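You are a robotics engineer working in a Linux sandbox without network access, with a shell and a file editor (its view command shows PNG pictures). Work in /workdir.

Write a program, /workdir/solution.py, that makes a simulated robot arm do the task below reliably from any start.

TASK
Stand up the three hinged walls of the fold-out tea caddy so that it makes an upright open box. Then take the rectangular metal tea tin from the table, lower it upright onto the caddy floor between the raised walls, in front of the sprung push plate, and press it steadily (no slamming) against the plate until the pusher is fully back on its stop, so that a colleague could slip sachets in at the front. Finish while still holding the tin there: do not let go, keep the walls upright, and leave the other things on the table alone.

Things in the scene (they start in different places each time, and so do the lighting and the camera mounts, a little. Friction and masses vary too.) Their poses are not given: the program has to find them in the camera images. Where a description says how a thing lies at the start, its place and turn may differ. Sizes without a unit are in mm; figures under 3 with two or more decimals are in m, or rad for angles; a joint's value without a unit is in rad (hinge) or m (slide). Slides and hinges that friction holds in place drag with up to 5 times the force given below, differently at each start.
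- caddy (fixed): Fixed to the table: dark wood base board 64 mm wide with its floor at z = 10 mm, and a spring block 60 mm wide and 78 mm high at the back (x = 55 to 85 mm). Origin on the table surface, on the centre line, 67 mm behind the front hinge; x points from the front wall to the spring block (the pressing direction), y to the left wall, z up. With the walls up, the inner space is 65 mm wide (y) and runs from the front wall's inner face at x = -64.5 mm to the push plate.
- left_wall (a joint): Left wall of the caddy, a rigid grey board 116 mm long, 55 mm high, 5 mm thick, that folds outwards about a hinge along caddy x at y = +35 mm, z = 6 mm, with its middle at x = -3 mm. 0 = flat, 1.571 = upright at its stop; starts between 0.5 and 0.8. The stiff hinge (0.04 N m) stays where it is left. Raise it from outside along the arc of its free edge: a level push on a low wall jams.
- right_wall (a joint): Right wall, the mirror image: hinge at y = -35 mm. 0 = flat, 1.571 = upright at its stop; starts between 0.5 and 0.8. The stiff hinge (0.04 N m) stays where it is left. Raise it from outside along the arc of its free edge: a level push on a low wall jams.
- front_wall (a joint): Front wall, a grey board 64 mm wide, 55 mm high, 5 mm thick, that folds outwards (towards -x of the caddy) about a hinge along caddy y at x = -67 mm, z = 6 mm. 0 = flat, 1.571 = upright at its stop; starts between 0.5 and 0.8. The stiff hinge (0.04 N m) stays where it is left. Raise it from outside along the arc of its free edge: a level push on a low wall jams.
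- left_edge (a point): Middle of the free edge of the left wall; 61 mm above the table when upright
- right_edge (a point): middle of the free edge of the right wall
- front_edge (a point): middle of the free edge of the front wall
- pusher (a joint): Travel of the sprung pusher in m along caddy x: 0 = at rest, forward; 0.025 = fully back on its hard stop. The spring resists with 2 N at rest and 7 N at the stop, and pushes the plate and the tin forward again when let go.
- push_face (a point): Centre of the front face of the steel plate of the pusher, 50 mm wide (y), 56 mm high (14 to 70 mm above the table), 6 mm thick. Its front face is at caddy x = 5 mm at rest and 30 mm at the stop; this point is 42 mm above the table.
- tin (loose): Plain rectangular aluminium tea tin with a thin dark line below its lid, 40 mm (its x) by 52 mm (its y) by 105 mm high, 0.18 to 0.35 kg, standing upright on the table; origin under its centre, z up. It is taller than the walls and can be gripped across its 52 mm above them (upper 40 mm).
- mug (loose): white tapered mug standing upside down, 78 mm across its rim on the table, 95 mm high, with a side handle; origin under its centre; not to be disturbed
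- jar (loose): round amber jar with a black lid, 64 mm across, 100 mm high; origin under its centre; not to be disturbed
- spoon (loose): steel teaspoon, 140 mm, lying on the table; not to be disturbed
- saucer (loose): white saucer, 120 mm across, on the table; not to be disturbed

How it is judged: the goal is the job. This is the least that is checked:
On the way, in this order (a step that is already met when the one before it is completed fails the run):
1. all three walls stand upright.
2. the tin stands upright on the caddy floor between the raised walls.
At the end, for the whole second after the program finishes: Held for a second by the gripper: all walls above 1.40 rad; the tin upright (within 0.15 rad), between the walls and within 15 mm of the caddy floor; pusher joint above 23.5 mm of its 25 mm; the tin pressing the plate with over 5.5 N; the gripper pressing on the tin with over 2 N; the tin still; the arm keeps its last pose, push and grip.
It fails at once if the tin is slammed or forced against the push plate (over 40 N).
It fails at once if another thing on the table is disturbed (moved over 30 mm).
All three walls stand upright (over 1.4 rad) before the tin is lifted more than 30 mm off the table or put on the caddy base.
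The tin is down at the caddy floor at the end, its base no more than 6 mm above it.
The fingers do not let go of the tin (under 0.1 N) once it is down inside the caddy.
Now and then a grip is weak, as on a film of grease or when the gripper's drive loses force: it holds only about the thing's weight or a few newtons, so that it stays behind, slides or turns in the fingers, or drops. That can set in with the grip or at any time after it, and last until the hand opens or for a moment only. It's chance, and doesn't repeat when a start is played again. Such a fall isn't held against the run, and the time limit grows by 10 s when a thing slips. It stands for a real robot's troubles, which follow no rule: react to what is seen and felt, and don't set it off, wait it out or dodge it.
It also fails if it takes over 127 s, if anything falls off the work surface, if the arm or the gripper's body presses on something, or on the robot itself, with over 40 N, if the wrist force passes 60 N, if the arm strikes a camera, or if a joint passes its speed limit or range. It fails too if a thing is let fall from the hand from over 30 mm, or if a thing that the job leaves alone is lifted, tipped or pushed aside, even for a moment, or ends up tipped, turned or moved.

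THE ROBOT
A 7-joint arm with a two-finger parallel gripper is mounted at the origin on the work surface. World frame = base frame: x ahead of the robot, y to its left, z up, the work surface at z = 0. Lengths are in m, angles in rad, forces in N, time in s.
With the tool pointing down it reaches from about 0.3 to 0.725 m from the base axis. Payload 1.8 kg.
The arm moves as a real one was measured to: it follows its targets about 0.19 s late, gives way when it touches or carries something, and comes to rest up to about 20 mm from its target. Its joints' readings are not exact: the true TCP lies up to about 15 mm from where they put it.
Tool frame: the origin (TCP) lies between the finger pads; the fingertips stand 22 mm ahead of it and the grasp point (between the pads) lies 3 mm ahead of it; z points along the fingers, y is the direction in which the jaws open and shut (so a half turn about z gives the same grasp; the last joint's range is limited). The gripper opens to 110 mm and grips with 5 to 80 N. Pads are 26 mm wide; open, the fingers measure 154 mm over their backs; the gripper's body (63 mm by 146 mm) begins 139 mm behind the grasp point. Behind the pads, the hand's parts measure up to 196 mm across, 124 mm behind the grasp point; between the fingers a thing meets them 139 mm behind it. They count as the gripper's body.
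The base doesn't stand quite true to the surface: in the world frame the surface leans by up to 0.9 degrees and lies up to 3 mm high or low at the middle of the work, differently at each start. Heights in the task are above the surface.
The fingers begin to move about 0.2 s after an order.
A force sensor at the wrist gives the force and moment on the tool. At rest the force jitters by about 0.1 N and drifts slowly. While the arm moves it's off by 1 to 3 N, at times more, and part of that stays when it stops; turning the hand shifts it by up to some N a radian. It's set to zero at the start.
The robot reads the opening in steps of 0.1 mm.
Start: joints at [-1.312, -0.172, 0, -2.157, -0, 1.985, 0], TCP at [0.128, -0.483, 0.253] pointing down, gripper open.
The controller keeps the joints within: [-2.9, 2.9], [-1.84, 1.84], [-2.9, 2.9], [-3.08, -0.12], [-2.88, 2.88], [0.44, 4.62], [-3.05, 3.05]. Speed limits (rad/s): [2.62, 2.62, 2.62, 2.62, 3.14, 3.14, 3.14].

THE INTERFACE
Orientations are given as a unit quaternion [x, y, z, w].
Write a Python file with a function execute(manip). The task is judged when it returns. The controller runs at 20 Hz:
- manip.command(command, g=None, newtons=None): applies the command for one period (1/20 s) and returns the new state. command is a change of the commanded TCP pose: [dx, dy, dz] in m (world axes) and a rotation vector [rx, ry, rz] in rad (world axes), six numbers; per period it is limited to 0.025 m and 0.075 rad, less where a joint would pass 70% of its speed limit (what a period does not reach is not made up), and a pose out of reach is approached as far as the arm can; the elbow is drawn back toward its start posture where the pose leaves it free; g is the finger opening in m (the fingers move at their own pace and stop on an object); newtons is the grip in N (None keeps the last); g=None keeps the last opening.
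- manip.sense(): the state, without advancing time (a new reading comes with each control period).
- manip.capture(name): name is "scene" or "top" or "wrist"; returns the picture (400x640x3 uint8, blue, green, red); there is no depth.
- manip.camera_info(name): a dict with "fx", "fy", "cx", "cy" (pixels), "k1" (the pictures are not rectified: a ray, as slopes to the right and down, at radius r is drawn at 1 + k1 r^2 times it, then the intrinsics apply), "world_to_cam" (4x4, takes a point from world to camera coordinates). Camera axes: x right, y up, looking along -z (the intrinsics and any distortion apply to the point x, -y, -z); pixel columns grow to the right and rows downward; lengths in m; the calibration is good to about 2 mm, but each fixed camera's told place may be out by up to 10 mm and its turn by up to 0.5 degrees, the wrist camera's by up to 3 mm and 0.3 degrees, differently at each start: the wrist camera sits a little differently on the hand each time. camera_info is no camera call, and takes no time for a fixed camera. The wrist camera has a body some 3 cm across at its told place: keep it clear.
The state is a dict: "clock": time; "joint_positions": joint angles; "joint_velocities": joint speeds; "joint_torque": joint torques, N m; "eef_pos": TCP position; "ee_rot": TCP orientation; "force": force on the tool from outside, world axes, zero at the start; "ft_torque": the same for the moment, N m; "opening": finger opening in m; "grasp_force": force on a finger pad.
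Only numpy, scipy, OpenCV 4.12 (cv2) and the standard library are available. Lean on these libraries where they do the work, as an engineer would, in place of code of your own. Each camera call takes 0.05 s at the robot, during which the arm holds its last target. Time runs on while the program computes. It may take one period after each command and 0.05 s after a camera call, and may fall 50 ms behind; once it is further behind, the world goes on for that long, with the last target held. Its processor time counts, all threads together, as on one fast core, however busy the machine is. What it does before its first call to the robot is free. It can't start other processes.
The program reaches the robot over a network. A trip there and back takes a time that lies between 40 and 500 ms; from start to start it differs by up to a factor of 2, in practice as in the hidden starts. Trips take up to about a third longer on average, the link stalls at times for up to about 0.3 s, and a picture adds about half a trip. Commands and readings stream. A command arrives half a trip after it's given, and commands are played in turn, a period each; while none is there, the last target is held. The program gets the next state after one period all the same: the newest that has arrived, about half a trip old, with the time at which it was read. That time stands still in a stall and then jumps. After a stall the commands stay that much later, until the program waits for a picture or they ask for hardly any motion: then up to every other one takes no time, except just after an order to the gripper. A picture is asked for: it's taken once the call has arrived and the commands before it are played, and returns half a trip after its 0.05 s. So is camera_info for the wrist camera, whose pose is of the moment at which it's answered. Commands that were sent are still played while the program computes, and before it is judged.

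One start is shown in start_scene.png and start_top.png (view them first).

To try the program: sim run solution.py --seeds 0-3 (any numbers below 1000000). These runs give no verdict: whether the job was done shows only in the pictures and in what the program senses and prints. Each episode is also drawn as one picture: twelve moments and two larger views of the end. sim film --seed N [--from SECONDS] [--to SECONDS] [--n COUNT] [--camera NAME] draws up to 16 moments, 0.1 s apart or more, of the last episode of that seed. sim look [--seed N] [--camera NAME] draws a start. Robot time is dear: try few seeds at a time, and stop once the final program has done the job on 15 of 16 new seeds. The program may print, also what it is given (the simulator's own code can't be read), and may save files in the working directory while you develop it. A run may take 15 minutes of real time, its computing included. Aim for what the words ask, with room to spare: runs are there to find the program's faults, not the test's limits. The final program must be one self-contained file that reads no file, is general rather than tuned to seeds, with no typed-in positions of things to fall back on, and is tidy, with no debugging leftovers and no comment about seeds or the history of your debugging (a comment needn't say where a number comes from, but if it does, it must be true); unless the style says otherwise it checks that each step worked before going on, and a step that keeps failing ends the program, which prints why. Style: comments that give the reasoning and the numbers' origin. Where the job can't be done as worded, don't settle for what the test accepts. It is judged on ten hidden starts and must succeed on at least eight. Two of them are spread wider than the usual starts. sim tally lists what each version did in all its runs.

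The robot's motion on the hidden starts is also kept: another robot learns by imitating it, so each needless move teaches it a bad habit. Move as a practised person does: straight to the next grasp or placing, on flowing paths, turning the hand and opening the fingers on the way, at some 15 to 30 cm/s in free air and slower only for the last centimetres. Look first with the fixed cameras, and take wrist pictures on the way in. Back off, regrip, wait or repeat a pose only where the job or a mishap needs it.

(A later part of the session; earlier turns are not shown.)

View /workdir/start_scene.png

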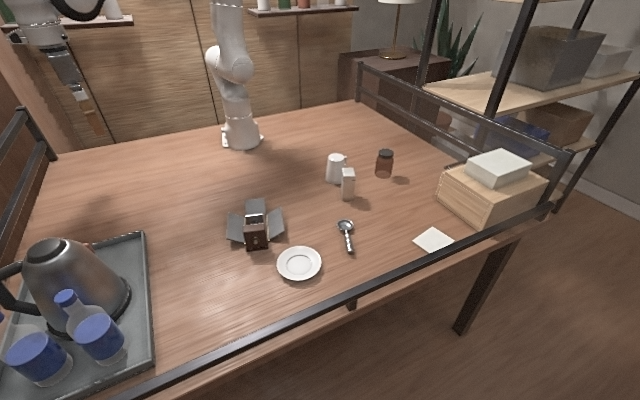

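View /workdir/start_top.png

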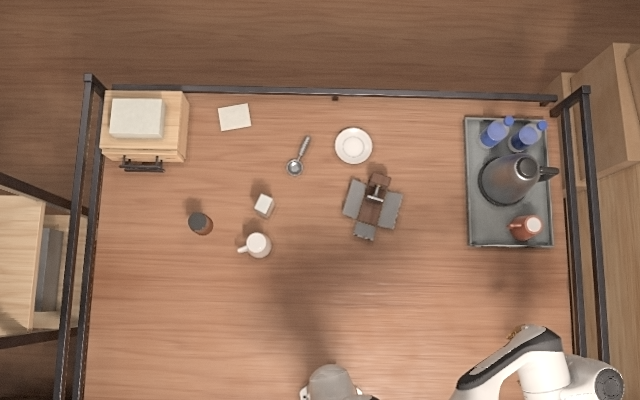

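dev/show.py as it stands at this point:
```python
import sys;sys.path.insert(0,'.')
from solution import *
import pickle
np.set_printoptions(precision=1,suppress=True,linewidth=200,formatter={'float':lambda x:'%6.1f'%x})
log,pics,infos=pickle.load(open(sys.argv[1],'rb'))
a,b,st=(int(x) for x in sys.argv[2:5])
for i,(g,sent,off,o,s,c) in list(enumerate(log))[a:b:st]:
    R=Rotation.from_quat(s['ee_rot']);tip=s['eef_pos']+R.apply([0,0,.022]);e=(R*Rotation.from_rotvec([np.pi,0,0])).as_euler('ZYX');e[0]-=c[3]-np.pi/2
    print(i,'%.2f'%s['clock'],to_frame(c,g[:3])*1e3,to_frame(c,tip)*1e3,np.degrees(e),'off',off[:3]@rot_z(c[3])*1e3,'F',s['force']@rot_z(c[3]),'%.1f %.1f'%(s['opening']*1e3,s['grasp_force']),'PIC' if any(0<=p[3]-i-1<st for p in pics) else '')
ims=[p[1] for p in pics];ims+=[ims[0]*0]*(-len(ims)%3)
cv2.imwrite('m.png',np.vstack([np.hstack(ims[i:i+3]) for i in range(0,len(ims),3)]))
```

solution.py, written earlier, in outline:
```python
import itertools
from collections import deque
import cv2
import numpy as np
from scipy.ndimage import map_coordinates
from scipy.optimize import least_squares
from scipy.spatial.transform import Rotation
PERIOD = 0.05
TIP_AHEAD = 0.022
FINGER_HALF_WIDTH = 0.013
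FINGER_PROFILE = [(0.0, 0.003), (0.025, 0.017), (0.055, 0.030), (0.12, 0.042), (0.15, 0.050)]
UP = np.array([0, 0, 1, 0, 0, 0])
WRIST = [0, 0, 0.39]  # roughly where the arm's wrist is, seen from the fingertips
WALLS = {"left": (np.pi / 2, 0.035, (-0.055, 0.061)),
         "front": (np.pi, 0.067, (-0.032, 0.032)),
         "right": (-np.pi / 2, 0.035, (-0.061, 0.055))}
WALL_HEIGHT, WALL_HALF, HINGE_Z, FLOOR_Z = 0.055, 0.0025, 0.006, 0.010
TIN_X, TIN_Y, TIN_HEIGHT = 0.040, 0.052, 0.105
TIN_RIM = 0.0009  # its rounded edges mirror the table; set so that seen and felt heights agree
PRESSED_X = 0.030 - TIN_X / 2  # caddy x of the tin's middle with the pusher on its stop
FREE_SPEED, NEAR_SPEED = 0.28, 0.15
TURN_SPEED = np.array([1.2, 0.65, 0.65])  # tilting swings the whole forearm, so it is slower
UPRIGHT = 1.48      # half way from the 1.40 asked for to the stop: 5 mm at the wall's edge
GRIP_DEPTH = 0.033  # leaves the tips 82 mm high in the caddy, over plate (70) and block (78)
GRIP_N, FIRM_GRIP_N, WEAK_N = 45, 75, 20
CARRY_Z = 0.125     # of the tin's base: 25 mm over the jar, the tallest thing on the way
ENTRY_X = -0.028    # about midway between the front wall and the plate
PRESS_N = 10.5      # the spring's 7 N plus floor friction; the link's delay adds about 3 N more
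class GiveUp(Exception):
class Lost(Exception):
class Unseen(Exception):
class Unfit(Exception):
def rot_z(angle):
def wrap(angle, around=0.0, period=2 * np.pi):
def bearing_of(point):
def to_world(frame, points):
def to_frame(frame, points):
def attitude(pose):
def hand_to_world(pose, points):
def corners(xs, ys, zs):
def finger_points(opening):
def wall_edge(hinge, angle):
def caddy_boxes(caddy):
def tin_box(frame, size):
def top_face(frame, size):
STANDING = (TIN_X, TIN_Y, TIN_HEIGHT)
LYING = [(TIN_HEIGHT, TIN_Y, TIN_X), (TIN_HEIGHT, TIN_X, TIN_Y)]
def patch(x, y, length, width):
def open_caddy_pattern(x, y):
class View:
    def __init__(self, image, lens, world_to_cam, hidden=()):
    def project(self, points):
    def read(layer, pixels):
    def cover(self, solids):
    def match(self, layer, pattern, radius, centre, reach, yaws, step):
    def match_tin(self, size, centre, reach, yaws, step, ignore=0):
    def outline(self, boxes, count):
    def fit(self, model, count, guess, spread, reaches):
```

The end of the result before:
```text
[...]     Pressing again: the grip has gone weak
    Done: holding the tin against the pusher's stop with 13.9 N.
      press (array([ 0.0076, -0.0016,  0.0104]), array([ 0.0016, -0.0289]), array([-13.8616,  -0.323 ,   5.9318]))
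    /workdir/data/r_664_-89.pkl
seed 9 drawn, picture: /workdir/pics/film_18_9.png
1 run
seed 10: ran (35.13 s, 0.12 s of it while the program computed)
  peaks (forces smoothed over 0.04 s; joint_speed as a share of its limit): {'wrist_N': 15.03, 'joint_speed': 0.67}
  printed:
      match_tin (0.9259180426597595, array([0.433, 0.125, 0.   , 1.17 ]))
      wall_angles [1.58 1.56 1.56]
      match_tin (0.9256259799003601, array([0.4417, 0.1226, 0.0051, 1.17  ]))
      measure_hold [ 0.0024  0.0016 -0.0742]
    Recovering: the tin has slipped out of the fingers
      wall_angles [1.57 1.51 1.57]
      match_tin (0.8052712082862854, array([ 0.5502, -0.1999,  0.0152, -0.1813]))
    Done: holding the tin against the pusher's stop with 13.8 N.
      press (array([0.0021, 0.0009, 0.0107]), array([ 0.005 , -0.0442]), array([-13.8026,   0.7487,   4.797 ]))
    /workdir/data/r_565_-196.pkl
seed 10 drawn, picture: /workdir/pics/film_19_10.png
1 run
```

```bash
cd /workdir; python3 dev/show.py data/r_588_-15.pkl 330 620 5 | cut -c1-60,115-;  python3 dev/show.py data/r_664_-89.pkl 480 720 4 | cut -c1-85,115-; python3 dev/show.py data/r_664_-89.pkl 68 260 3 | cut -c1-85,115-
```

View /workdir/pics/film_18_9.png

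```text
330 19.43 [ -44.7  294.9  106.8] [ -69.2  291.3  146.1] [  94    0.5    0.2] 64.0 0.0 
335 19.73 [ -44.7  294.9   86.0] [ -67.1  291.1  145.1] [  92    0.9    1.4] 64.0 0.0 
340 19.96 [ -44.7  294.9   73.5] [ -60.1  291.3  132.3] [  90    0.1    0.5] 64.0 0.0 
345 20.21 [ -44.7  294.9   73.5] [ -53.8  292.2  110.8] [  91    0.5   -0.5] 64.0 0.0 
350 20.39 [ -44.7  294.9   73.5] [ -51.0  293.6   95.9] [  93   -0.9    0.2] 64.0 0.0 
355 20.52 [ -44.7  294.9   73.5] [ -49.3  294.2   86.2] [  92    0.7   -1.1] 64.0 0.0 
360 20.99 [ -44.9  294.8   81.0] [ -48.1  294.6   76.5] [  91    0.3    1.2] 37.8 45.0 
365 21.21 [ -45.9  294.7  118.7] [ -48.1  294.7   76.5] [  92    0.2    1.6] 37.8 45.0 
370 21.39 [ -47.0  294.5  156.3] [ -48.2  294.8   76.4] [  92    0.5    0.9] 39.6 3.8 
375 21.68 [ -48.0  294.4  194.0] [ -47.7  294.7   76.7] [  92    0.4   -0.5] 39.6 5.0 
380 21.93 [ -45.4  253.5  201.3] [ -42.2  295.6   87.1] [  96    0.2   -3.7] 39.6 5.0 
385 22.14 [ -41.8  202.4  201.0] [ -39.9  295.2  117.6] [  98    0.0   -3.6] 39.6 5.0 
390 22.49 [ -38.3  151.4  200.8] [ -40.8  292.6  174.6] [  95    1.3   -2.6] 39.6 5.0 
395 22.68 [ -41.1  192.2  201.5] [ -39.8  278.6  193.0] [  93    2.7   -1.2] 39.6 5.0 
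400 22.98 [ -44.7  243.3  201.5] [ -32.0  218.2  196.8] [  70    0.1   -4.1] 39.6 5.0 
405 23.23 [ -48.3  294.3  201.5] [ -28.1  167.9  196.0] [  51   -1.5   -1.6] 39.6 5.0 
410 23.46 [ -48.3  294.3  181.3] [ -28.2  165.0  195.9] [  51   -3.0   -2.2] 39.6 5.0 
415 23.68 [ -48.3  294.3  161.1] [ -33.3  213.5  195.9] [  76    1.2   -1.6] 39.6 5.0 
420 23.95 [ -48.3  294.3  140.9] [ -44.8  270.2  195.9] [  81    0.5   -2.4] 39.6 5.0 
425 24.20 [ -48.3  294.3  120.7] [ -51.0  292.5  191.3] [  96    1.2   -2.0] 39.6 5.0 
430 24.48 [ -48.3  294.3  100.5] [ -48.7  293.1  169.7] [  92    0.0   -1.8] 39.6 5.0 
435 24.74 [ -48.3  294.3   88.5] [ -48.7  292.7  146.6] [  92    0.3   -4.0] 39.6 5.0 
440 24.95 [ -48.3  294.3   78.5] [ -48.3  292.1  130.3] [  92    0.5   -2.0] 39.6 5.0 
445 25.22 [ -48.3  294.3   70.5] [ -48.0  291.6  109.1] [  97    0.1   -2.2] 39.6 5.0 
450 25.47 [ -48.3  294.3   70.5] [ -48.2  291.4   92.4] [  94    1.4   -2.9] 39.6 5.0 
455 25.70 [ -48.3  294.3   70.5] [ -47.9  291.5   83.1] [  93    0.3   -1.7] 39.6 5.0 
460 25.98 [ -48.3  294.3   77.5] [ -46.8  291.8   77.6] [  92   -0.1    1.4] 39.6 5.0 
465 26.20 [ -48.3  294.3   77.5] [ -46.2  292.2   77.6] [  91   -0.3    2.0] 39.6 5.0 
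470 26.48 [ -48.3  294.3   77.5] [ -46.1  292.3   77.6] [  92   -0.4    2.1] 39.6 5.0 
475 26.73 [ -48.3  294.3   77.5] [ -46.1  292.3   77.6] [  91   -0.4    2.2] 39.6 5.0 
480 26.95 [ -48.3  294.3   77.5] [ -46.0  292.3   77.6] [  94   -0.3    1.9] 37.4 45.0 
485 27.23 [ -48.3  294.3   92.8] [ -46.3  293.1   77.6] [  91    0.3    0.3] 57.6 0.0 
490 27.47 [ -48.3  294.3  131.0] [ -46.5  293.6   77.6] [  92    0.4    0.1] 58.0 0.0 
495 27.71 [ -60.4  292.6  144.5] [ -46.4  293.5   77.6] [  97    0.3    0.1] 58.0 0.0 
500 27.93 [ -64.4  292.0  146.5] [ -44.9  293.7   80.3] [  94    0.3   -0.2] 58.0 0.0 
505 28.22 [ -64.4  292.0  146.5] [ -41.0  293.9  114.8] [  93   -0.3    1.0] 62.9 0.0 
510 28.47 [ -64.4  292.0  146.5] [ -45.9  293.7  142.2] [  96    0.4    0.5] 64.0 0.0 PIC
515 29.23 [ -46.4  292.1  128.9] [ -55.1  292.8  145.6] [  99    0.2   -0.1] 64.0 0.0 
520 29.40 [ -44.3  291.9  109.4] [ -55.2  292.8  145.6] [  98    0.1   -0.1] 64.0 0.0 
525 29.74 [ -44.3  291.9   90.2] [ -55.8  292.1  144.7] [  90    0.5    0.3] 64.0 0.0 
530 29.97 [ -44.3  291.9   74.8] [ -58.0  289.3  134.2] [  93    0.1    0.1] 64.0 0.0 
535 30.24 [ -44.3  291.9   74.8] [ -55.1  289.3  111.1] [  98   -0.2   -0.6] 64.0 0.0 
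540 30.47 [ -44.3  291.9   74.8] [ -53.7  289.9   93.6] [  91    0.8    0.5] 64.0 0.0 
545 30.74 [ -44.3  291.9   74.8] [ -51.9  290.6   81.0] [  90    0.1   -0.7] 64.0 0.0 
550 30.98 [ -44.7  291.9   82.4] [ -50.8  291.0   80.3] [  95   -0.1   -0.2] 37.2 45.0 
555 31.24 [ -46.9  291.6  120.8] [ -50.8  291.0   80.3] [  92   -0.3   -0.1] 37.2 45.0 
560 31.48 [ -49.0  291.2  159.2] [ -50.5  291.1   80.3] [  96   -0.2   -1.4] 37.2 45.0 
565 31.73 [ -51.2  290.9  197.5] [ -49.6  291.4   81.2] [  98   -0.3   -3.4] 37.2 45.0 
570 31.99 [ -48.3  251.1  204.8] [ -44.7  292.7  107.0] [  94    1.7   -4.3] 37.2 45.0 
575 32.23 [ -44.2  201.5  204.3] [ -45.1  292.2  147.4] [  90   -0.7   -1.2] 37.2 45.0 
580 32.48 [ -40.0  151.8  203.8] [ -47.5  289.3  185.7] [  97    1.6   -1.9] 37.2 45.0 
585 32.68 [ -35.9  102.2  203.3] [ -45.7  267.8  200.9] [  93    2.1   -0.0] 37.2 45.0 
590 33.00 [ -31.7   52.5  202.9] [ -36.8  201.7  200.7] [  69   -0.8   -2.3] 37.2 45.0 
595 33.24 [ -29.0   20.2  202.5] [ -34.7  153.8  199.4] [  55    0.6   -3.0] 37.2 45.0 
600 33.49 [ -28.0    7.7  202.4] [ -34.9  105.6  199.4] [  39   -0.1   -2.2] 37.2 45.0 
605 33.75 [ -28.0    7.7  202.4] [ -38.7   57.0  199.7] [  13   -0.8   -1.6] 37.2 45.0 
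610 33.99 [ -28.0    7.7  202.4] [ -38.2   24.8  200.6] [   6   -1.7   -0.5] 37.2 45.0 PIC
615 34.78 [ -32.5   10.3  187.4] [ -34.4   12.9  199.3] [   3    0.5   -2.6] 37.2 45.0 
480 26.67 [ -24.7   -2.0   79.7] [ -24.5    0.3   96.4] [  -0.2    0.6   -0.1] off [ 7   -0.7   -2.9] 37.9 44.9 
484 26.87 [ -24.7   -2.0   79.7] [ -24.1    0.7   89.9] [  -0.2    0.7    0.1] off [ 2    0.4   -2.9] 37.9 44.9 
488 27.07 [ -22.7   -2.0   79.8] [ -23.4    1.1   85.3] [  -0.2    0.7    0.1] off [ 6   -0.2    0.8] 37.9 44.9 
492 27.26 [ -14.8   -2.0   80.4] [ -23.3    1.1   85.2] [  -0.2    0.7    0.1] off [ 3    0.6    2.3] 37.9 44.9 
496 27.46 [  -6.9   -2.0   81.0] [ -23.3    1.2   85.2] [  -0.2    0.6    0.1] off [ 9    0.7    2.4] 37.9 44.9 
500 27.65 [   0.9   -2.0   81.6] [ -23.2    1.3   85.2] [  -0.2    0.5    0.1] off [ 9    0.8    2.4] 37.9 44.9 
504 27.84 [   8.8   -2.0   82.2] [ -23.0    1.4   85.3] [  -0.1    0.4    0.1] off [ 5    0.0   -0.8] 37.9 44.9 
508 28.06 [  16.7   -2.0   82.8] [ -19.9    1.3   85.3] [  -0.1    0.3    0.2] off [ 6   -0.1   -2.7] 37.9 44.9 
512 28.27 [  24.5   -2.0   83.4] [ -14.5    0.8   85.3] [   0.1    0.1    0.2] off [ 5    0.4   -0.9] 37.9 44.9 
516 28.46 [  32.4   -2.0   84.0] [  -9.7    0.4   85.5] [   0.1    0.0    0.1] off [ 3    0.4   -1.3] 39.6 5.0 
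520 28.66 [  37.8   -2.0   84.3] [  -4.6    0.2   85.6] [   0.1    0.1   -0.2] off [ 3    0.6   -0.8] 39.6 5.0 
524 28.85 [  28.2   -2.0   84.3] [   0.3   -0.1   86.2] [   0.0    0.1   -0.6] off [ 6    0.5   -1.2] 39.8 5.0 
528 29.07 [  18.5   -2.0   84.3] [   6.0   -0.4   87.2] [  -0.0    0.1   -1.0] off [ 2    0.7    0.8] 40.2 5.1 
532 29.25 [   8.8   -2.0   84.3] [  11.2   -0.9   88.9] [  -0.1    0.1   -1.1] off [ 6    0.6    1.7] 41.1 5.1 
536 29.48 [   6.3   -2.0   84.3] [  13.0   -1.2   89.4] [  -0.1    0.2   -1.2] off [ 5    1.1    1.8] 41.6 5.1 
540 29.67 [   6.3   -2.0   84.3] [  12.3   -1.6   89.1] [  -0.2    0.3   -1.2] off [ 9    1.9    3.9] 41.3 5.2 
544 29.82 [   6.3   -2.0   84.3] [   9.2   -2.3   88.8] [  -0.3    0.4   -1.3] off [ 6    1.1    2.6] 40.9 5.0 
548 30.02 [   6.3   -2.0   84.3] [   4.3   -3.5   88.5] [  -0.6    0.3   -0.8] off [ 3    1.9    1.9] 40.6 5.0 
552 30.27 [   6.3   -2.0   84.3] [   0.8   -4.0   88.3] [  -0.8    0.2   -0.3] off [ 0    1.0    1.5] 38.7 44.1 
556 30.48 [   6.3   -2.0   84.3] [   1.0   -4.2   88.1] [  -0.8    0.0    0.1] off [ 9    0.3    0.1] 47.6 1.8 
560 30.66 [   6.3   -2.0   84.3] [   0.1   -4.2   87.1] [  -0.8    0.0    0.2] off [ 9    0.4    0.8] 50.0 2.1 
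564 30.88 [   6.3   -2.0   84.3] [   0.2   -4.1   87.1] [  -0.7   -0.1    0.3] off [ 1    0.2    1.3] 50.0 2.1 
568 31.07 [   6.3   -2.0   84.3] [   0.2   -4.0   87.1] [  -0.6   -0.1    0.2] off [ 0    0.4    1.3] 50.0 2.1 
572 31.23 [   6.3   -2.0   84.3] [   0.2   -4.0   87.1] [  -0.6   -0.1    0.2] off [ 2    0.3    1.1] 50.0 2.1 
576 31.46 [   8.3   -2.0   84.3] [  -0.4   -4.3   87.7] [  -0.5   -0.2    0.2] off [ 3   -0.1    0.0] 38.5 44.4 
580 31.67 [  16.3   -2.0   84.3] [  -0.8   -4.3   87.4] [  -0.5   -0.2    0.2] off [ 9    0.4    1.2] 38.5 44.4 
584 31.87 [  24.3   -2.0   84.3] [  -0.8   -4.3   87.4] [  -0.5   -0.2    0.2] off [ 1    0.0    1.1] 38.5 44.4 
588 32.08 [  32.3   -2.0   84.3] [  -0.8   -4.2   87.4] [  -0.5   -0.2    0.2] off [ 1   -0.3    1.3] 38.5 44.4 
592 32.24 [  37.8   -2.0   84.3] [  -0.7   -4.1   87.5] [  -0.4   -0.3    0.2] off [ 3   -0.9    0.6] 38.5 44.4 
596 32.47 [  40.8   -2.0   84.3] [   0.9   -4.0   87.6] [  -0.2   -0.4    0.2] off [ 5   -0.9   -0.1] 38.5 44.5 
600 32.67 [  43.8   -2.0   84.3] [   5.9   -4.2   87.6] [   0.0   -0.4    0.3] off [ 3   -0.9   -0.5] 38.5 44.5 
604 32.87 [  46.8   -2.0   84.3] [  10.3   -4.4   87.6] [   0.1   -0.3   -0.0] off [ 6   -0.8    2.4] 38.5 44.5 
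608 33.06 [  49.8   -2.0   84.3] [  10.5   -4.5   87.8] [   0.2   -0.2   -0.6] off [ 6   -0.7    1.4] 38.5 44.5 
612 33.27 [  52.8   -2.0   84.3] [  10.7   -4.5   87.9] [   0.2   -0.0   -1.0] off [ 7   -0.9    1.0] 38.5 44.6 
616 33.42 [  52.8   -2.0   84.3] [  10.9   -4.6   87.9] [   0.3    0.0   -1.3] off [ 9   -0.8    1.7] 38.5 44.6 
620 33.67 [  52.8   -2.0   84.3] [  11.1   -4.6   87.9] [   0.3    0.1   -1.5] off [ 7   -0.6    2.3] 38.5 44.6 
624 33.86 [  52.8   -2.0   84.3] [  11.2   -4.6   88.0] [   0.3    0.1   -1.6] off [ 7   -0.7    3.1] 38.5 44.6 
628 34.02 [  52.8   -2.0   84.3] [  11.2   -4.6   88.0] [   0.3    0.1   -1.7] off [ 9   -0.7    3.0] 38.5 44.7 
632 34.26 [  52.8   -2.0   84.3] [  11.3   -4.6   88.0] [   0.3    0.1   -1.7] off [ 7   -0.7    2.9] 38.5 44.7 
68 4.62 [ -25.4   82.9  115.5] [ -25.5   67.4  140.3] [  -0.7   -0.3    0.5] off [  -  -0.0   -0.2] 0.4 0.0 
71 4.79 [ -25.0  106.1   78.0] [ -25.5   67.2  140.4] [  -0.7   -0.3    0.5] off [  -  -0.2    0.1] 0.4 0.0 
74 4.94 [ -25.0  106.1   55.6] [ -25.6   66.8  140.3] [  -0.8   -0.3    0.5] off [  -   0.0    0.1] 0.4 0.0 
77 5.08 [ -25.0  106.1   33.3] [ -25.9   67.4  138.8] [  -0.7   -0.4    0.3] off [  -  -0.2    0.5] 0.4 0.0 
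80 5.23 [ -25.0  106.1   10.9] [ -26.8   77.1  127.3] [  -0.3   -0.2   -0.4] off [  -  -1.5    1.0] 0.4 0.0 
83 5.39 [ -25.0   98.6   10.9] [ -26.1   97.8   97.0] [   0.0    0.4   -0.8] off [  -   0.6    0.4] 0.4 0.0 
86 5.54 [ -25.0   92.6   17.2] [ -27.0  111.6   64.9] [   0.2    1.0   -1.2] off [  -   0.8    0.1] 0.4 0.0 
89 5.69 [ -25.0   87.3   26.6] [ -27.8  113.1   41.2] [   0.0    1.2   -1.4] off [  -  -1.9   -0.8] 0.4 0.0 
92 5.83 [ -25.0   80.5   35.1] [ -28.2  109.7   24.6] [  -0.4    1.3   -1.3] off [  -  -0.2   -1.2] 0.4 0.0 
95 5.99 [ -25.0   70.0   41.1] [ -28.8  104.3   14.6] [  -0.8    1.1   -1.4] off [  -   0.6   -1.1] 0.4 0.0 
98 6.14 [ -25.0   58.5   44.7] [ -29.1   97.7   14.4] [  -1.3    0.8   -1.4] off [  -  -0.4   -0.9] 0.4 0.0 
101 6.29 [ -25.0   47.1   46.0] [ -27.8   96.3   16.0] [  -1.2    0.7   -1.2] off [      3.1   -2.0] 0.4 1.5 
104 6.41 [ -25.0   36.9   46.0] [ -26.6   94.6   19.1] [  -1.1    0.5   -1.0] off [      4.2   -2.8] 0.4 1.7 
107 6.60 [ -25.0   33.0   46.0] [ -26.4   85.1   28.1] [  -1.1    0.4   -1.0] off [      4.4   -1.8] 0.4 1.9 
110 6.72 [ -25.0   39.8   47.3] [ -26.7   75.0   33.9] [  -1.1    0.2   -1.0] off [      2.7   -0.9] 0.4 1.6 
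113 6.84 [ -25.0   56.5   57.5] [ -27.1   64.9   37.2] [  -1.1    0.1   -0.9] off [      3.3   -1.9] 0.4 1.6 
116 7.03 [ -25.0   62.5   80.0] [ -27.2   55.2   39.6] [  -1.1    0.3   -0.8] off [      6.4   -4.4] 0.4 3.8 
119 7.18 [ -43.8   51.5   79.6] [ -27.3   55.2   39.8] [  -0.9    0.7   -0.7] off [      6.2   -3.9] 0.4 3.4 
122 7.33 [ -62.6   40.4   79.3] [ -27.2   55.6   39.9] [  -0.9    0.8   -0.7] off [      3.3   -2.7] 0.4 1.9 
125 7.47 [ -81.4   29.4   78.9] [ -25.1   55.8   43.2] [  -0.8    0.6   -0.6] off [     -0.1   -1.8] 0.4 0.2 
128 7.59 [-100.2   18.4   78.6] [ -21.6   56.2   52.7] [  -0.5    0.2   -0.1] off [      0.4   -1.8] 0.4 0.0 
131 7.78 [-119.0    7.4   78.2] [ -21.7   53.7   72.5] [  -0.8   -0.2    1.4] off [      0.6    0.7] 0.4 0.0 
134 7.92 [-131.5    0.0   70.9] [ -31.3   46.3   78.9] [  -0.8   -0.1    4.2] off [      0.1   -0.3] 0.4 0.0 
137 8.07 [-131.5    0.0   49.6] [ -50.0   33.5   77.4] [  -0.9    0.3    7.8] off [     -0.4    0.3] 0.4 0.0 
140 8.21 [-131.5    0.0   28.4] [ -70.5   21.6   74.6] [  -1.0    0.7   11.4] off [     -1.1   -0.5] 0.4 0.0 
143 8.39 [-129.0    0.0   14.2] [ -95.9    9.9   73.0] [  -1.1    1.1   16.4] off [     -0.6   -1.5] 0.4 0.0 
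146 8.55 [-121.5    0.0   14.2] [-115.9    2.4   69.6] [  -1.1    1.2   19.8] off [     -1.6    1.1] 0.4 0.0 
149 8.70 [-116.3    0.0   23.0] [-128.8   -0.1   58.9] [  -1.1    1.1   21.3] off [      0.5   -0.2] 0.4 0.0 
152 8.84 [-111.1    0.0   31.8] [-134.0    1.2   45.2] [  -1.1    1.1   21.8] off [     -0.2   -0.3] 0.4 0.0 
155 8.98 [-103.1    0.0   38.6] [-136.2    3.2   29.2] [  -1.0    0.9   21.7] off [     -0.1   -1.9] 0.4 0.0 
158 9.13 [ -93.0    0.0   43.1] [-135.7    4.7   17.8] [  -0.8    0.8   21.3] off [     -0.4   -1.1] 0.4 0.0 
161 9.29 [ -82.2    0.0   45.5] [-127.5    3.8   19.2] [  -0.5    0.6   21.6] off [     -0.3   -1.2] 0.4 0.0 
164 9.42 [ -71.7    0.0   46.0] [-119.1    1.4   25.3] [  -0.3    0.1   22.0] off [      0.0   -0.9] 0.4 0.0 
167 9.58 [ -61.5    0.0   46.0] [-112.1   -0.2   30.8] [  -0.3   -0.3   22.0] off [      0.3    0.5] 0.4 2.5 
170 9.74 [ -60.7    0.0   46.0] [-110.2   -0.2   32.5] [  -0.3   -0.2   21.5] off [      0.7    2.8] 0.4 3.7 
173 9.88 [ -75.2    0.0   48.7] [-104.2   -0.3   37.3] [  -0.3   -0.2   21.5] off [     -0.6    4.5] 0.4 4.0 
176 10.05 [ -86.5   -0.0   65.0] [ -90.4   -0.1   45.6] [  -0.4   -0.3   22.0] off [ 2   -1.0   -0.3] 0.4 1.5 
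179 10.19 [ -86.1   -6.8   79.9] [ -80.1   -0.4   47.9] [  -0.4   -0.4   22.3] off [ 3   -0.8    0.3] 0.4 1.7 
182 10.33 [ -73.0  -27.2   79.5] [ -74.0   -0.5   48.3] [  -0.4   -0.3   22.3] off [ 2   -0.9    5.9] 0.4 5.9 
185 10.47 [ -59.9  -47.6   79.1] [ -74.4   -0.7   48.1] [  -0.4   -0.3   22.3] off [ 7    0.2    1.6] 0.4 1.9 
188 10.63 [ -46.8  -68.1   78.7] [ -74.7   -1.4   51.0] [  -0.4   -0.2   22.3] off [ 1   -0.4   -2.1] 0.4 0.0 
191 10.79 [ -33.7  -88.5   78.3] [ -78.2   -3.9   62.6] [  -0.1   -0.3   21.5] off [ 9   -0.2   -1.4] 0.4 0.0 
194 10.93 [ -25.0 -102.1   70.2] [ -78.7  -10.2   75.4] [   0.3   -0.1   19.1] off [ 8   -0.6    0.2] 0.4 0.0 
197 11.10 [ -25.0 -102.1   46.9] [ -72.4  -25.8   88.4] [   0.4    0.1   15.0] off [ 3    2.3    2.0] 0.4 0.0 
200 11.23 [ -25.0 -102.1   23.5] [ -63.6  -42.7   92.6] [   0.3    0.3   11.3] off [ 3   -0.4   -0.7] 0.4 0.0 
203 11.35 [ -25.0  -97.1   15.7] [ -54.7  -58.4   92.2] [   0.2    0.5    7.8] off [ 7   -0.2   -1.1] 0.4 0.0 
206 11.54 [ -25.0  -90.4   18.6] [ -38.5  -82.1   84.9] [   0.1    0.6    3.1] off [ 7   -2.2    1.3] 0.4 0.0 
209 11.70 [ -25.0  -85.3   27.1] [ -28.3  -92.7   65.3] [   0.1    0.6    1.3] off [ 3   -1.5   -0.5] 0.4 0.0 
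212 11.82 [ -25.0  -80.1   35.7] [ -29.3  -93.3   43.3] [   0.0    0.9    0.0] off [ 5   -0.1   -0.7] 0.4 0.0 
215 11.99 [ -25.0  -71.0   41.0] [ -32.1  -92.4   20.8] [  -0.1    1.2   -0.9] off [ 2   -0.5   -0.0] 0.4 0.0 
218 12.12 [ -25.0  -61.0   44.5] [ -31.6  -90.0   15.3] [  -0.1    1.3   -1.1] off [ 5    0.5   -2.2] 0.4 0.0 
221 12.29 [ -25.0  -50.5   46.0] [ -26.6  -85.4   18.5] [  -0.1    1.1   -0.8] off [ 0   -0.4   -0.4] 0.4 0.0 
224 12.44 [ -25.0  -40.3   46.0] [ -22.8  -84.2   25.0] [  -0.1    0.6   -0.4] off [ 7   -0.9   -0.8] 0.4 0.5 
227 12.59 [ -25.0  -33.2   46.0] [ -19.5  -84.0   31.8] [  -0.1    0.2   -0.0] off [ 5   -3.3   -2.2] 0.4 1.6 
230 12.74 [ -25.0  -32.5   46.0] [ -18.3  -81.5   36.1] [  -0.1   -0.2    0.0] off [ 3   -5.4   -1.9] 0.4 2.2 
233 12.82 [ -25.0  -54.5   50.0] [ -18.2  -78.8   38.4] [  -0.1   -0.4   -0.0] off [ 4   -5.6   -1.0] 0.4 2.4 
236 13.00 [ -25.0  -60.5   72.5] [ -17.9  -70.4   44.0] [  -0.1   -0.7   -0.0] off [ 3   -5.7    1.8] 0.4 2.7 
239 13.17 [ -20.0  -50.0  110.0] [ -17.5  -59.6   48.5] [  -0.1   -0.7    0.0] off [ 6   -6.1    2.8] 0.4 2.3 
242 13.30 [ -23.9   -7.0  121.7] [ -17.2  -51.7   50.1] [  -0.1   -0.5    0.0] off [ 0   -4.0    2.5] 0.4 2.0 
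245 13.49 [ -27.8   36.0  133.4] [ -17.7  -50.8   50.4] [  -0.1   -0.4   -0.0] off [ 1    0.1   -0.8] 0.4 0.0 
248 13.62 [ -28.9   48.0  136.7] [ -20.1  -53.4   53.4] [  -0.4   -0.3   -0.3] off [ 2    0.5   -1.9] 0.4 0.0 
251 13.77 [ -30.0   60.0  140.0] [ -20.1  -56.3   69.9] [  -0.7   -0.2   -0.4] off [ 6   -1.2   -1.6] 0.4 0.0 
254 13.94 [ -30.0   60.0  140.0] [ -15.4  -39.2  102.7] [  -0.2    0.1    0.0] off [ 8   -2.8    0.5] 0.4 0.0 
257 14.09 [ -30.0   60.0  140.0] [  -9.4   -1.1  125.3] [  -0.0    0.5    0.4] off [ 1    0.8    1.5] 0.4 0.0
```

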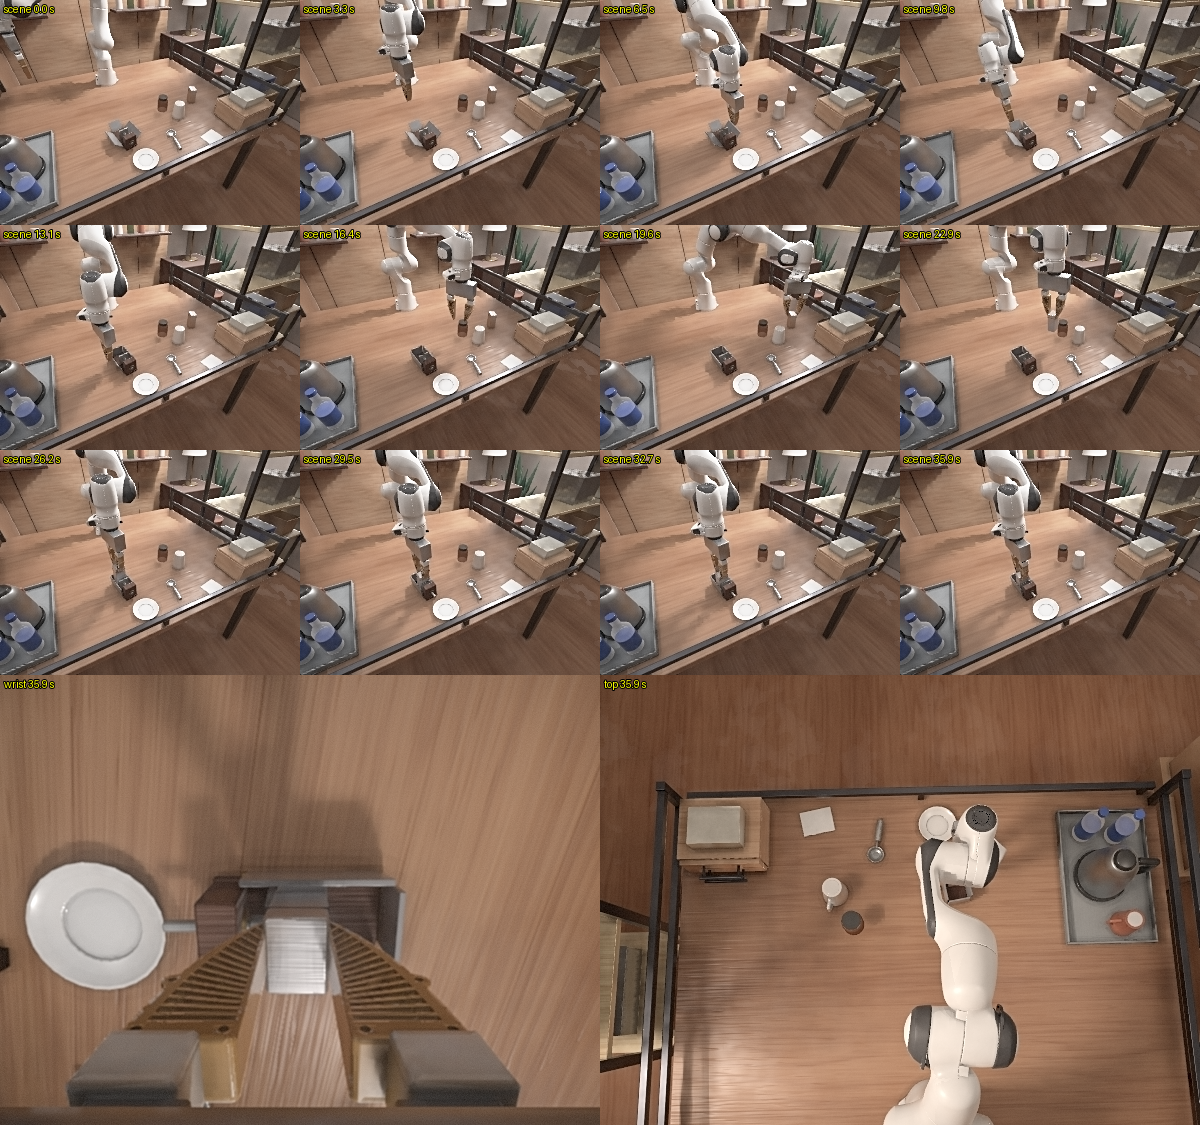

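```bash
cd /workdir; cat > dev/t6.py <<'E'
import sys,glob;sys.path.insert(0,'.')
from solution import *
import pickle
np.set_printoptions(precision=1,suppress=True,linewidth=200,formatter={'float':lambda x:'%6.1f'%x})
def pose(s,y):
    R=Rotation.from_quat(s['ee_rot']);e=(R*Rotation.from_rotvec([np.pi,0,0])).as_euler('ZYX');e[0]=wrap(e[0],y);return np.r_[s['eef_pos']+R.apply([0,0,.022]),e]
K=np.r_[[1e3]*3,[57.3]*3];D={'grip':[],'lower':[]}
for f in sorted(glob.glob('data/r_*')):
    log,pics,infos=pickle.load(open(f,'rb'))
    for n,im,s,i in pics[3:]:
        if n!='wrist' or i>=len(log)-40: continue
        e0=(pose(s,log[i][0][3])-log[i-1][1])*K;z0=log[i][0][2]
        if 0.13<z0<0.165 and s['opening']>0.05:
            j=next((j for j in range(i,min(i+60,len(log))) if log[j][4]['opening']<0.05),None);k='grip'
            if j is None: continue
            j-=1;lag=8
        elif z0>0.16 and s['grasp_force']>1:
            j=next((j for j in range(i,len(log)) if pose(log[j][4],0)[2]<log[i][5][2]+0.095),None);k='lower';lag=11
            if j is None: continue
        else: continue
        D[k].append(np.r_[e0,(pose(log[j][4],log[j][0][3])-log[j-lag][1])*K])
for k,v in D.items():
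    v=np.array(v);print(k);print(v)
    for c in(0,1,3,4,5): print(c,[round(np.sqrt(np.mean((v[:,6+c]-a*v[:,c])**2)),2) for a in(0,.25,.5,.75,1)])
E
python3 dev/t6.py
```

```text
grip
[[  -1.7   -1.1    2.6   -0.1    0.1    0.5   -2.8   -5.3    3.7   -0.9   -0.7   -1.1]
 [   0.9   -3.3    0.8   -0.9    0.4   -1.3   -3.0   -3.5    2.8   -0.6    0.3   -0.9]
 [   4.3    2.0   -4.4   -1.2    0.5    0.4   -3.2    4.0    2.3   -1.1    0.5   -1.1]
 [   0.0    2.1   -1.5   -1.2    0.9    0.3   -6.7   -0.7    1.6   -1.1    0.8    0.7]
 [   9.2   -0.8   -1.8   -0.4   -0.4   -0.9   -1.4   -5.8    2.3   -0.7    0.6   -1.0]
 [  -5.1   -1.6   -1.9   -1.2    0.0    0.5   -5.4   -0.4   -0.7   -1.2    0.9    0.6]
 [  -1.2    2.3   -3.9   -1.1    0.4    0.4   -3.3    1.1   -1.2   -0.9    0.4   -0.9]
 [  -0.9    2.5   -4.4   -1.3    1.3   -2.4   -5.8    0.7   -1.8   -2.9    0.7   -2.1]
 [   0.9   -4.8    4.2   -0.8    0.3   -1.5   -3.0   -5.9    5.9   -0.5    0.1   -1.3]
 [  -2.5   -0.1   -2.5    0.3    0.6    0.1   -3.3    0.3   -1.2   -1.2   -0.1   -1.1]
 [  -0.2    4.1   -4.1   -1.2    1.0    0.6   -4.1    3.1   -0.9   -1.2    0.8    0.6]
 [  -3.9   -0.1   -3.8   -1.3    0.8    0.6   -5.9   -2.2   -0.5   -0.4    0.8    0.7]
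 [   2.0    2.7   -3.9   -1.1    0.9    0.5   -5.8    2.5   -1.0   -1.3    0.8    0.7]
 [   0.5    3.3   -3.8   -1.2    1.1   -0.6   -5.0    1.6   -0.7   -1.1    1.0   -0.3]
 [   2.7   -2.7   -4.4   -0.8    0.5    0.8   -4.7   -2.2   -1.5    1.0    0.0    0.8]
 [   1.1    3.8   -1.7   -1.2    1.0    0.8   -4.1    2.4   -0.3    0.6    0.7    0.9]
 [  -0.7   -2.2   -2.6   -1.0   -0.4    0.5   -2.1   -7.0   -1.7   -0.8   -0.2   -1.1]
 [  -7.5   -3.4   -1.5    0.0    0.4   -0.9   -4.2   -0.3   -1.2   -1.3    0.0   -1.2]
 [  -3.2    0.1   -2.9    0.4    0.6   -0.2   -2.8   -1.2   -1.3   -1.1   -0.3   -1.0]]
0 [np.float64(4.27), np.float64(4.2), np.float64(4.32), np.float64(4.61), np.float64(5.03)]
1 [np.float64(3.34), np.float64(2.91), np.float64(2.58), np.float64(2.38), np.float64(2.36)]
3 [np.float64(1.16), np.float64(1.03), np.float64(0.93), np.float64(0.9), np.float64(0.93)]
4 [np.float64(0.6), np.float64(0.49), np.float64(0.43), np.float64(0.43), np.float64(0.5)]
5 [np.float64(1.01), np.float64(0.88), np.float64(0.79), np.float64(0.75), np.float64(0.78)]
lower
[[  -0.3   -0.1   -3.1   -0.9    0.0   -1.6   -6.4   -1.3    2.4   -0.7   -0.6   -1.4]
 [  -3.1   -1.4   -4.8    0.9   -0.6    0.1   -2.1    3.9    5.4   -1.1    0.5   -0.8]
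 [  -5.5   -0.5   -5.2    0.8   -0.0   -0.3   -5.1   -4.4   -3.4    0.8   -0.7   -1.4]
 [  -4.3   -1.5   -7.7   -2.4   -0.2   -1.0   -6.4   -3.0   -8.0   -2.4   -0.4   -2.5]
 [  -0.1   -4.5   -9.1   -0.6   -1.5   -1.4   -5.7   -3.6   -8.2   -0.7   -1.4   -1.2]
 [  -2.6    1.0  -10.2    1.0   -0.9   -0.1   -4.7    1.6   -4.8    0.8   -0.6   -1.4]
 [  -2.6   -2.9   -8.7    1.0   -0.9   -0.2   -4.7   -3.6   -6.2    0.9   -0.6   -1.5]
 [  -2.9   -4.2   -6.7    0.9   -1.0    0.1   -4.9   -4.2   -2.8    1.0   -1.0   -1.2]
 [  -2.9    1.3  -10.2    0.8    0.3    0.0   -5.4   -0.3   -6.9    0.9   -0.3   -1.3]
 [  -5.1   -1.6   -8.5    0.8   -0.6   -0.4   -4.4    1.6   -6.0    0.6    0.5   -1.0]
 [  -3.2   -2.4   -7.6   -0.3   -1.2   -0.1   -5.0   -2.7   -3.7   -0.4   -0.8   -1.4]
 [  -9.1   -3.9   -7.7   -0.5   -1.0   -1.1   -5.1   -3.0  -11.0   -0.4   -0.9   -1.3]]
0 [np.float64(5.13), np.float64(4.34), np.float64(3.68), np.float64(3.22), np.float64(3.07)]
1 [np.float64(3.03), np.float64(2.63), np.float64(2.35), np.float64(2.22), np.float64(2.26)]
3 [np.float64(1.02), np.float64(0.82), np.float64(0.66), np.float64(0.57), np.float64(0.58)]
4 [np.float64(0.76), np.float64(0.62), np.float64(0.53), np.float64(0.52), np.float64(0.58)]
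5 [np.float64(1.43), np.float64(1.3), np.float64(1.19), np.float64(1.1), np.float64(1.05)]
```

```bash
cd /workdir; python3 - <<'E'
import glob,pickle,numpy as np
lim=np.array([2.62]*4+[3.14]*3)
for f in sorted(glob.glob('data/r_*')):
    log,pics,_=pickle.load(open(f,'rb'));v=np.array([abs(l[4]['joint_velocities'])/lim for l in log]);i,j=np.unravel_index(v.argmax(),v.shape)
    q=np.array([l[4]['joint_positions'] for l in log]);F=np.array([np.linalg.norm(l[4]['force']) for l in log[:pics[2][3]]])
    print(f,round(v.max(),2),'row',i,'joint',j+1,[p[3] for p in pics][1:5],'q4',q[:,3].max().round(2),'q6',q[:,5].max().round(2),'q7',abs(q[:,6]).max().round(2),'wallF',F.max().round(1),F.argmax())
E
python3 dev/show.py data/r_565_-196.pkl 115 215 3 | cut -c1-85,115-
```

```text
data/r_536_-118.pkl 0.67 row 154 joint 1 [60, 271, 318, 426] q4 -1.28 q6 3.17 q7 1.56 wallF 27.1 183
data/r_565_-196.pkl 0.66 row 152 joint 5 [58, 266, 308, 406] q4 -1.83 q6 3.12 q7 1.66 wallF 16.5 178
data/r_588_-15.pkl 0.65 row 156 joint 5 [67, 275, 320, 512] q4 -1.9 q6 3.1 q7 1.61 wallF 14.3 166
data/r_596_-148.pkl 0.63 row 750 joint 7 [62, 262, 314, 451] q4 -1.43 q6 3.08 q7 2.53 wallF 18.3 174
data/r_605_-15.pkl 0.64 row 162 joint 5 [69, 280, 321, 420] q4 -1.8 q6 3.15 q7 2.32 wallF 12.8 192
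data/r_615_-86.pkl 0.49 row 155 joint 5 [67, 272, 309, 406] q4 -1.48 q6 3.11 q7 2.23 wallF 11.7 186
data/r_622_-207.pkl 0.57 row 171 joint 4 [56, 226, 276, 385] q4 -1.63 q6 3.09 q7 1.74 wallF 15.3 148
data/r_624_50.pkl 0.58 row 135 joint 7 [67, 240, 289, 396] q4 -1.72 q6 3.0 q7 1.59 wallF 15.6 163
data/r_643_-63.pkl 0.47 row 149 joint 4 [68, 285, 326, 427] q4 -1.53 q6 3.15 q7 1.77 wallF 20.9 193
data/r_659_-147.pkl 0.53 row 798 joint 7 [66, 273, 310, 451] q4 -1.48 q6 3.11 q7 1.9 wallF 22.9 184
data/r_664_-89.pkl 0.46 row 204 joint 4 [67, 267, 321, 436] q4 -1.41 q6 2.94 q7 1.45 wallF 11.0 182
data/r_680_-89.pkl 0.55 row 193 joint 4 [63, 248, 287, 386] q4 -1.45 q6 3.04 q7 1.97 wallF 12.4 161
data/r_705_0.pkl 0.42 row 89 joint 6 [69, 258, 297, 392] q4 -1.22 q6 3.06 q7 2.17 wallF 13.3 120
115 6.92 [ -50.4   47.8   79.5] [ -21.6   50.0   40.3] [  -1.0   -0.3    0.1] off [      7.9    0.6] 0.4 4.3 
118 7.05 [ -69.5   36.8   79.2] [ -21.7   50.1   40.3] [  -0.9   -0.1    0.1] off [      6.5    0.2] 0.4 3.2 
121 7.22 [ -88.6   25.7   78.8] [ -21.4   50.5   40.7] [  -0.8   -0.2    0.1] off [      0.7   -1.6] 0.4 0.5 
124 7.33 [-107.7   14.7   78.5] [ -19.2   51.2   44.7] [  -0.7   -0.3    0.3] off [     -0.1   -0.4] 0.4 0.0 
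127 7.48 [-126.7    3.7   78.1] [ -15.3   54.1   59.3] [  -0.2   -0.7    1.1] off [      0.8   -0.5] 0.4 0.0 
130 7.65 [-133.1    0.0   63.4] [ -19.9   51.1   74.0] [  -0.6   -1.0    3.0] off [      0.4    1.0] 0.4 0.0 
133 7.81 [-133.1    0.0   41.5] [ -35.0   41.2   76.6] [  -0.8   -0.9    6.4] off [      0.8    0.8] 0.4 0.0 
136 7.92 [-133.1    0.0   19.6] [ -50.9   32.0   74.6] [  -0.9   -0.7    9.2] off [     -2.3    0.4] 0.4 0.0 
139 8.11 [-128.1    0.0   12.2] [ -77.3   17.6   71.9] [  -1.0   -0.4   13.9] off [      1.1    0.7] 0.4 0.0 
142 8.25 [-121.4   -0.0   15.3] [ -97.7    5.2   70.9] [  -1.1   -0.4   17.5] off [     -0.3    1.2] 0.4 0.0 
145 8.41 [-116.1    0.0   24.5] [-117.7   -4.4   66.0] [  -1.3   -0.4   20.6] off [     -0.7    1.0] 0.4 0.0 
148 8.57 [-110.9    0.0   33.6] [-128.9   -2.7   53.7] [  -1.3    0.2   22.2] off [     -1.0    0.1] 0.4 0.0 
151 8.69 [-101.1    0.0   40.0] [-132.4    2.5   41.3] [  -1.3    1.0   22.8] off [      0.0    0.6] 0.4 0.0 
154 8.85 [ -90.1    0.0   44.2] [-136.1    6.0   25.1] [  -1.1    1.1   22.7] off [      0.5   -1.5] 0.4 0.0 
157 8.99 [ -78.5    0.0   46.0] [-130.9    5.2   18.5] [  -0.7    0.5   22.4] off [      1.0   -0.6] 0.4 0.0 
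160 9.16 [ -68.3   -0.0   46.0] [-119.8    2.5   21.5] [   0.1   -0.4   22.5] off [      1.6    2.8] 0.4 3.7 
163 9.31 [ -61.2   -0.0   46.0] [-118.8    2.3   22.6] [   0.3   -0.8   21.7] off [      2.1    1.0] 0.4 4.1 
166 9.43 [ -60.5    0.0   46.0] [-116.4    2.4   25.5] [   0.3   -0.7   21.3] off [      1.8    2.1] 0.4 4.0 
169 9.61 [ -82.5    0.0   50.0] [-107.4    2.3   32.8] [   0.2   -0.8   21.6] off [      2.3    2.3] 0.4 3.2 
172 9.74 [ -88.5    0.0   72.5] [ -97.0    1.8   39.8] [   0.0   -0.7   22.1] off [      0.1   -0.9] 0.4 1.6 
175 9.91 [ -81.8  -14.6   79.7] [ -85.0    1.0   45.0] [  -0.1   -0.5   22.5] off [      0.2   -1.2] 0.4 1.6 
178 10.07 [ -68.7  -36.5   79.3] [ -78.3    0.8   45.0] [  -0.1   -0.4   22.3] off [ 0    0.5    8.8] 0.4 7.4 
181 10.21 [ -55.6  -58.4   78.9] [ -78.5    0.7   44.9] [  -0.1   -0.3   22.1] off [ 1    1.4    6.4] 0.4 5.8 
184 10.36 [ -42.5  -80.2   78.5] [ -79.0    0.5   45.3] [   0.0   -0.5   21.9] off [ 9    1.3   -2.1] 0.4 1.3 
187 10.50 [ -29.4 -102.1   78.1] [ -78.5   -2.2   51.1] [   0.0   -1.0   21.8] off [ 1   -0.5   -1.8] 0.4 0.4 
190 10.67 [ -25.0 -109.4   62.4] [ -78.5   -8.8   67.0] [   0.1   -0.9   20.9] off [ 1   -0.1   -0.7] 0.4 0.0 
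193 10.77 [ -25.0 -109.4   39.1] [ -76.6  -17.2   76.2] [   0.1   -0.6   19.2] off [ 1   -1.3    0.9] 0.4 0.0 
196 10.95 [ -25.0 -109.4   15.8] [ -67.2  -39.2   89.9] [   0.1   -0.1   15.0] off [ 6    1.8   -1.4] 0.4 0.0 
199 11.12 [ -25.0 -104.4    8.0] [ -54.5  -62.1   93.9] [   0.1    0.1   10.3] off [ 0   -0.3    1.3] 0.4 0.0 
202 11.12 [ -25.0  -97.7   11.1] [ -53.8  -63.3   93.9] [   0.1    0.1   10.1] off [ 7    0.1    1.0] 0.4 0.0 
205 11.41 [ -25.0  -92.4   20.4] [ -29.8  -99.8   82.8] [  -0.3   -0.1    3.3] off [ 5   -0.5    1.6] 0.4 0.0 
208 11.57 [ -25.0  -87.1   29.8] [ -24.4 -107.1   59.4] [  -0.4   -0.2    1.4] off [ 5   -0.2    0.9] 0.4 0.0 
211 11.72 [ -25.0  -79.1   36.1] [ -27.4 -106.1   33.5] [  -0.3   -0.0    0.0] off [ 1   -0.1   -0.5] 0.4 0.0 
214 11.82 [ -25.0  -70.2   40.9] [ -28.1 -104.6   19.0] [  -0.1    0.0   -0.4] off [ 4    0.3   -1.2] 0.4 0.0
```

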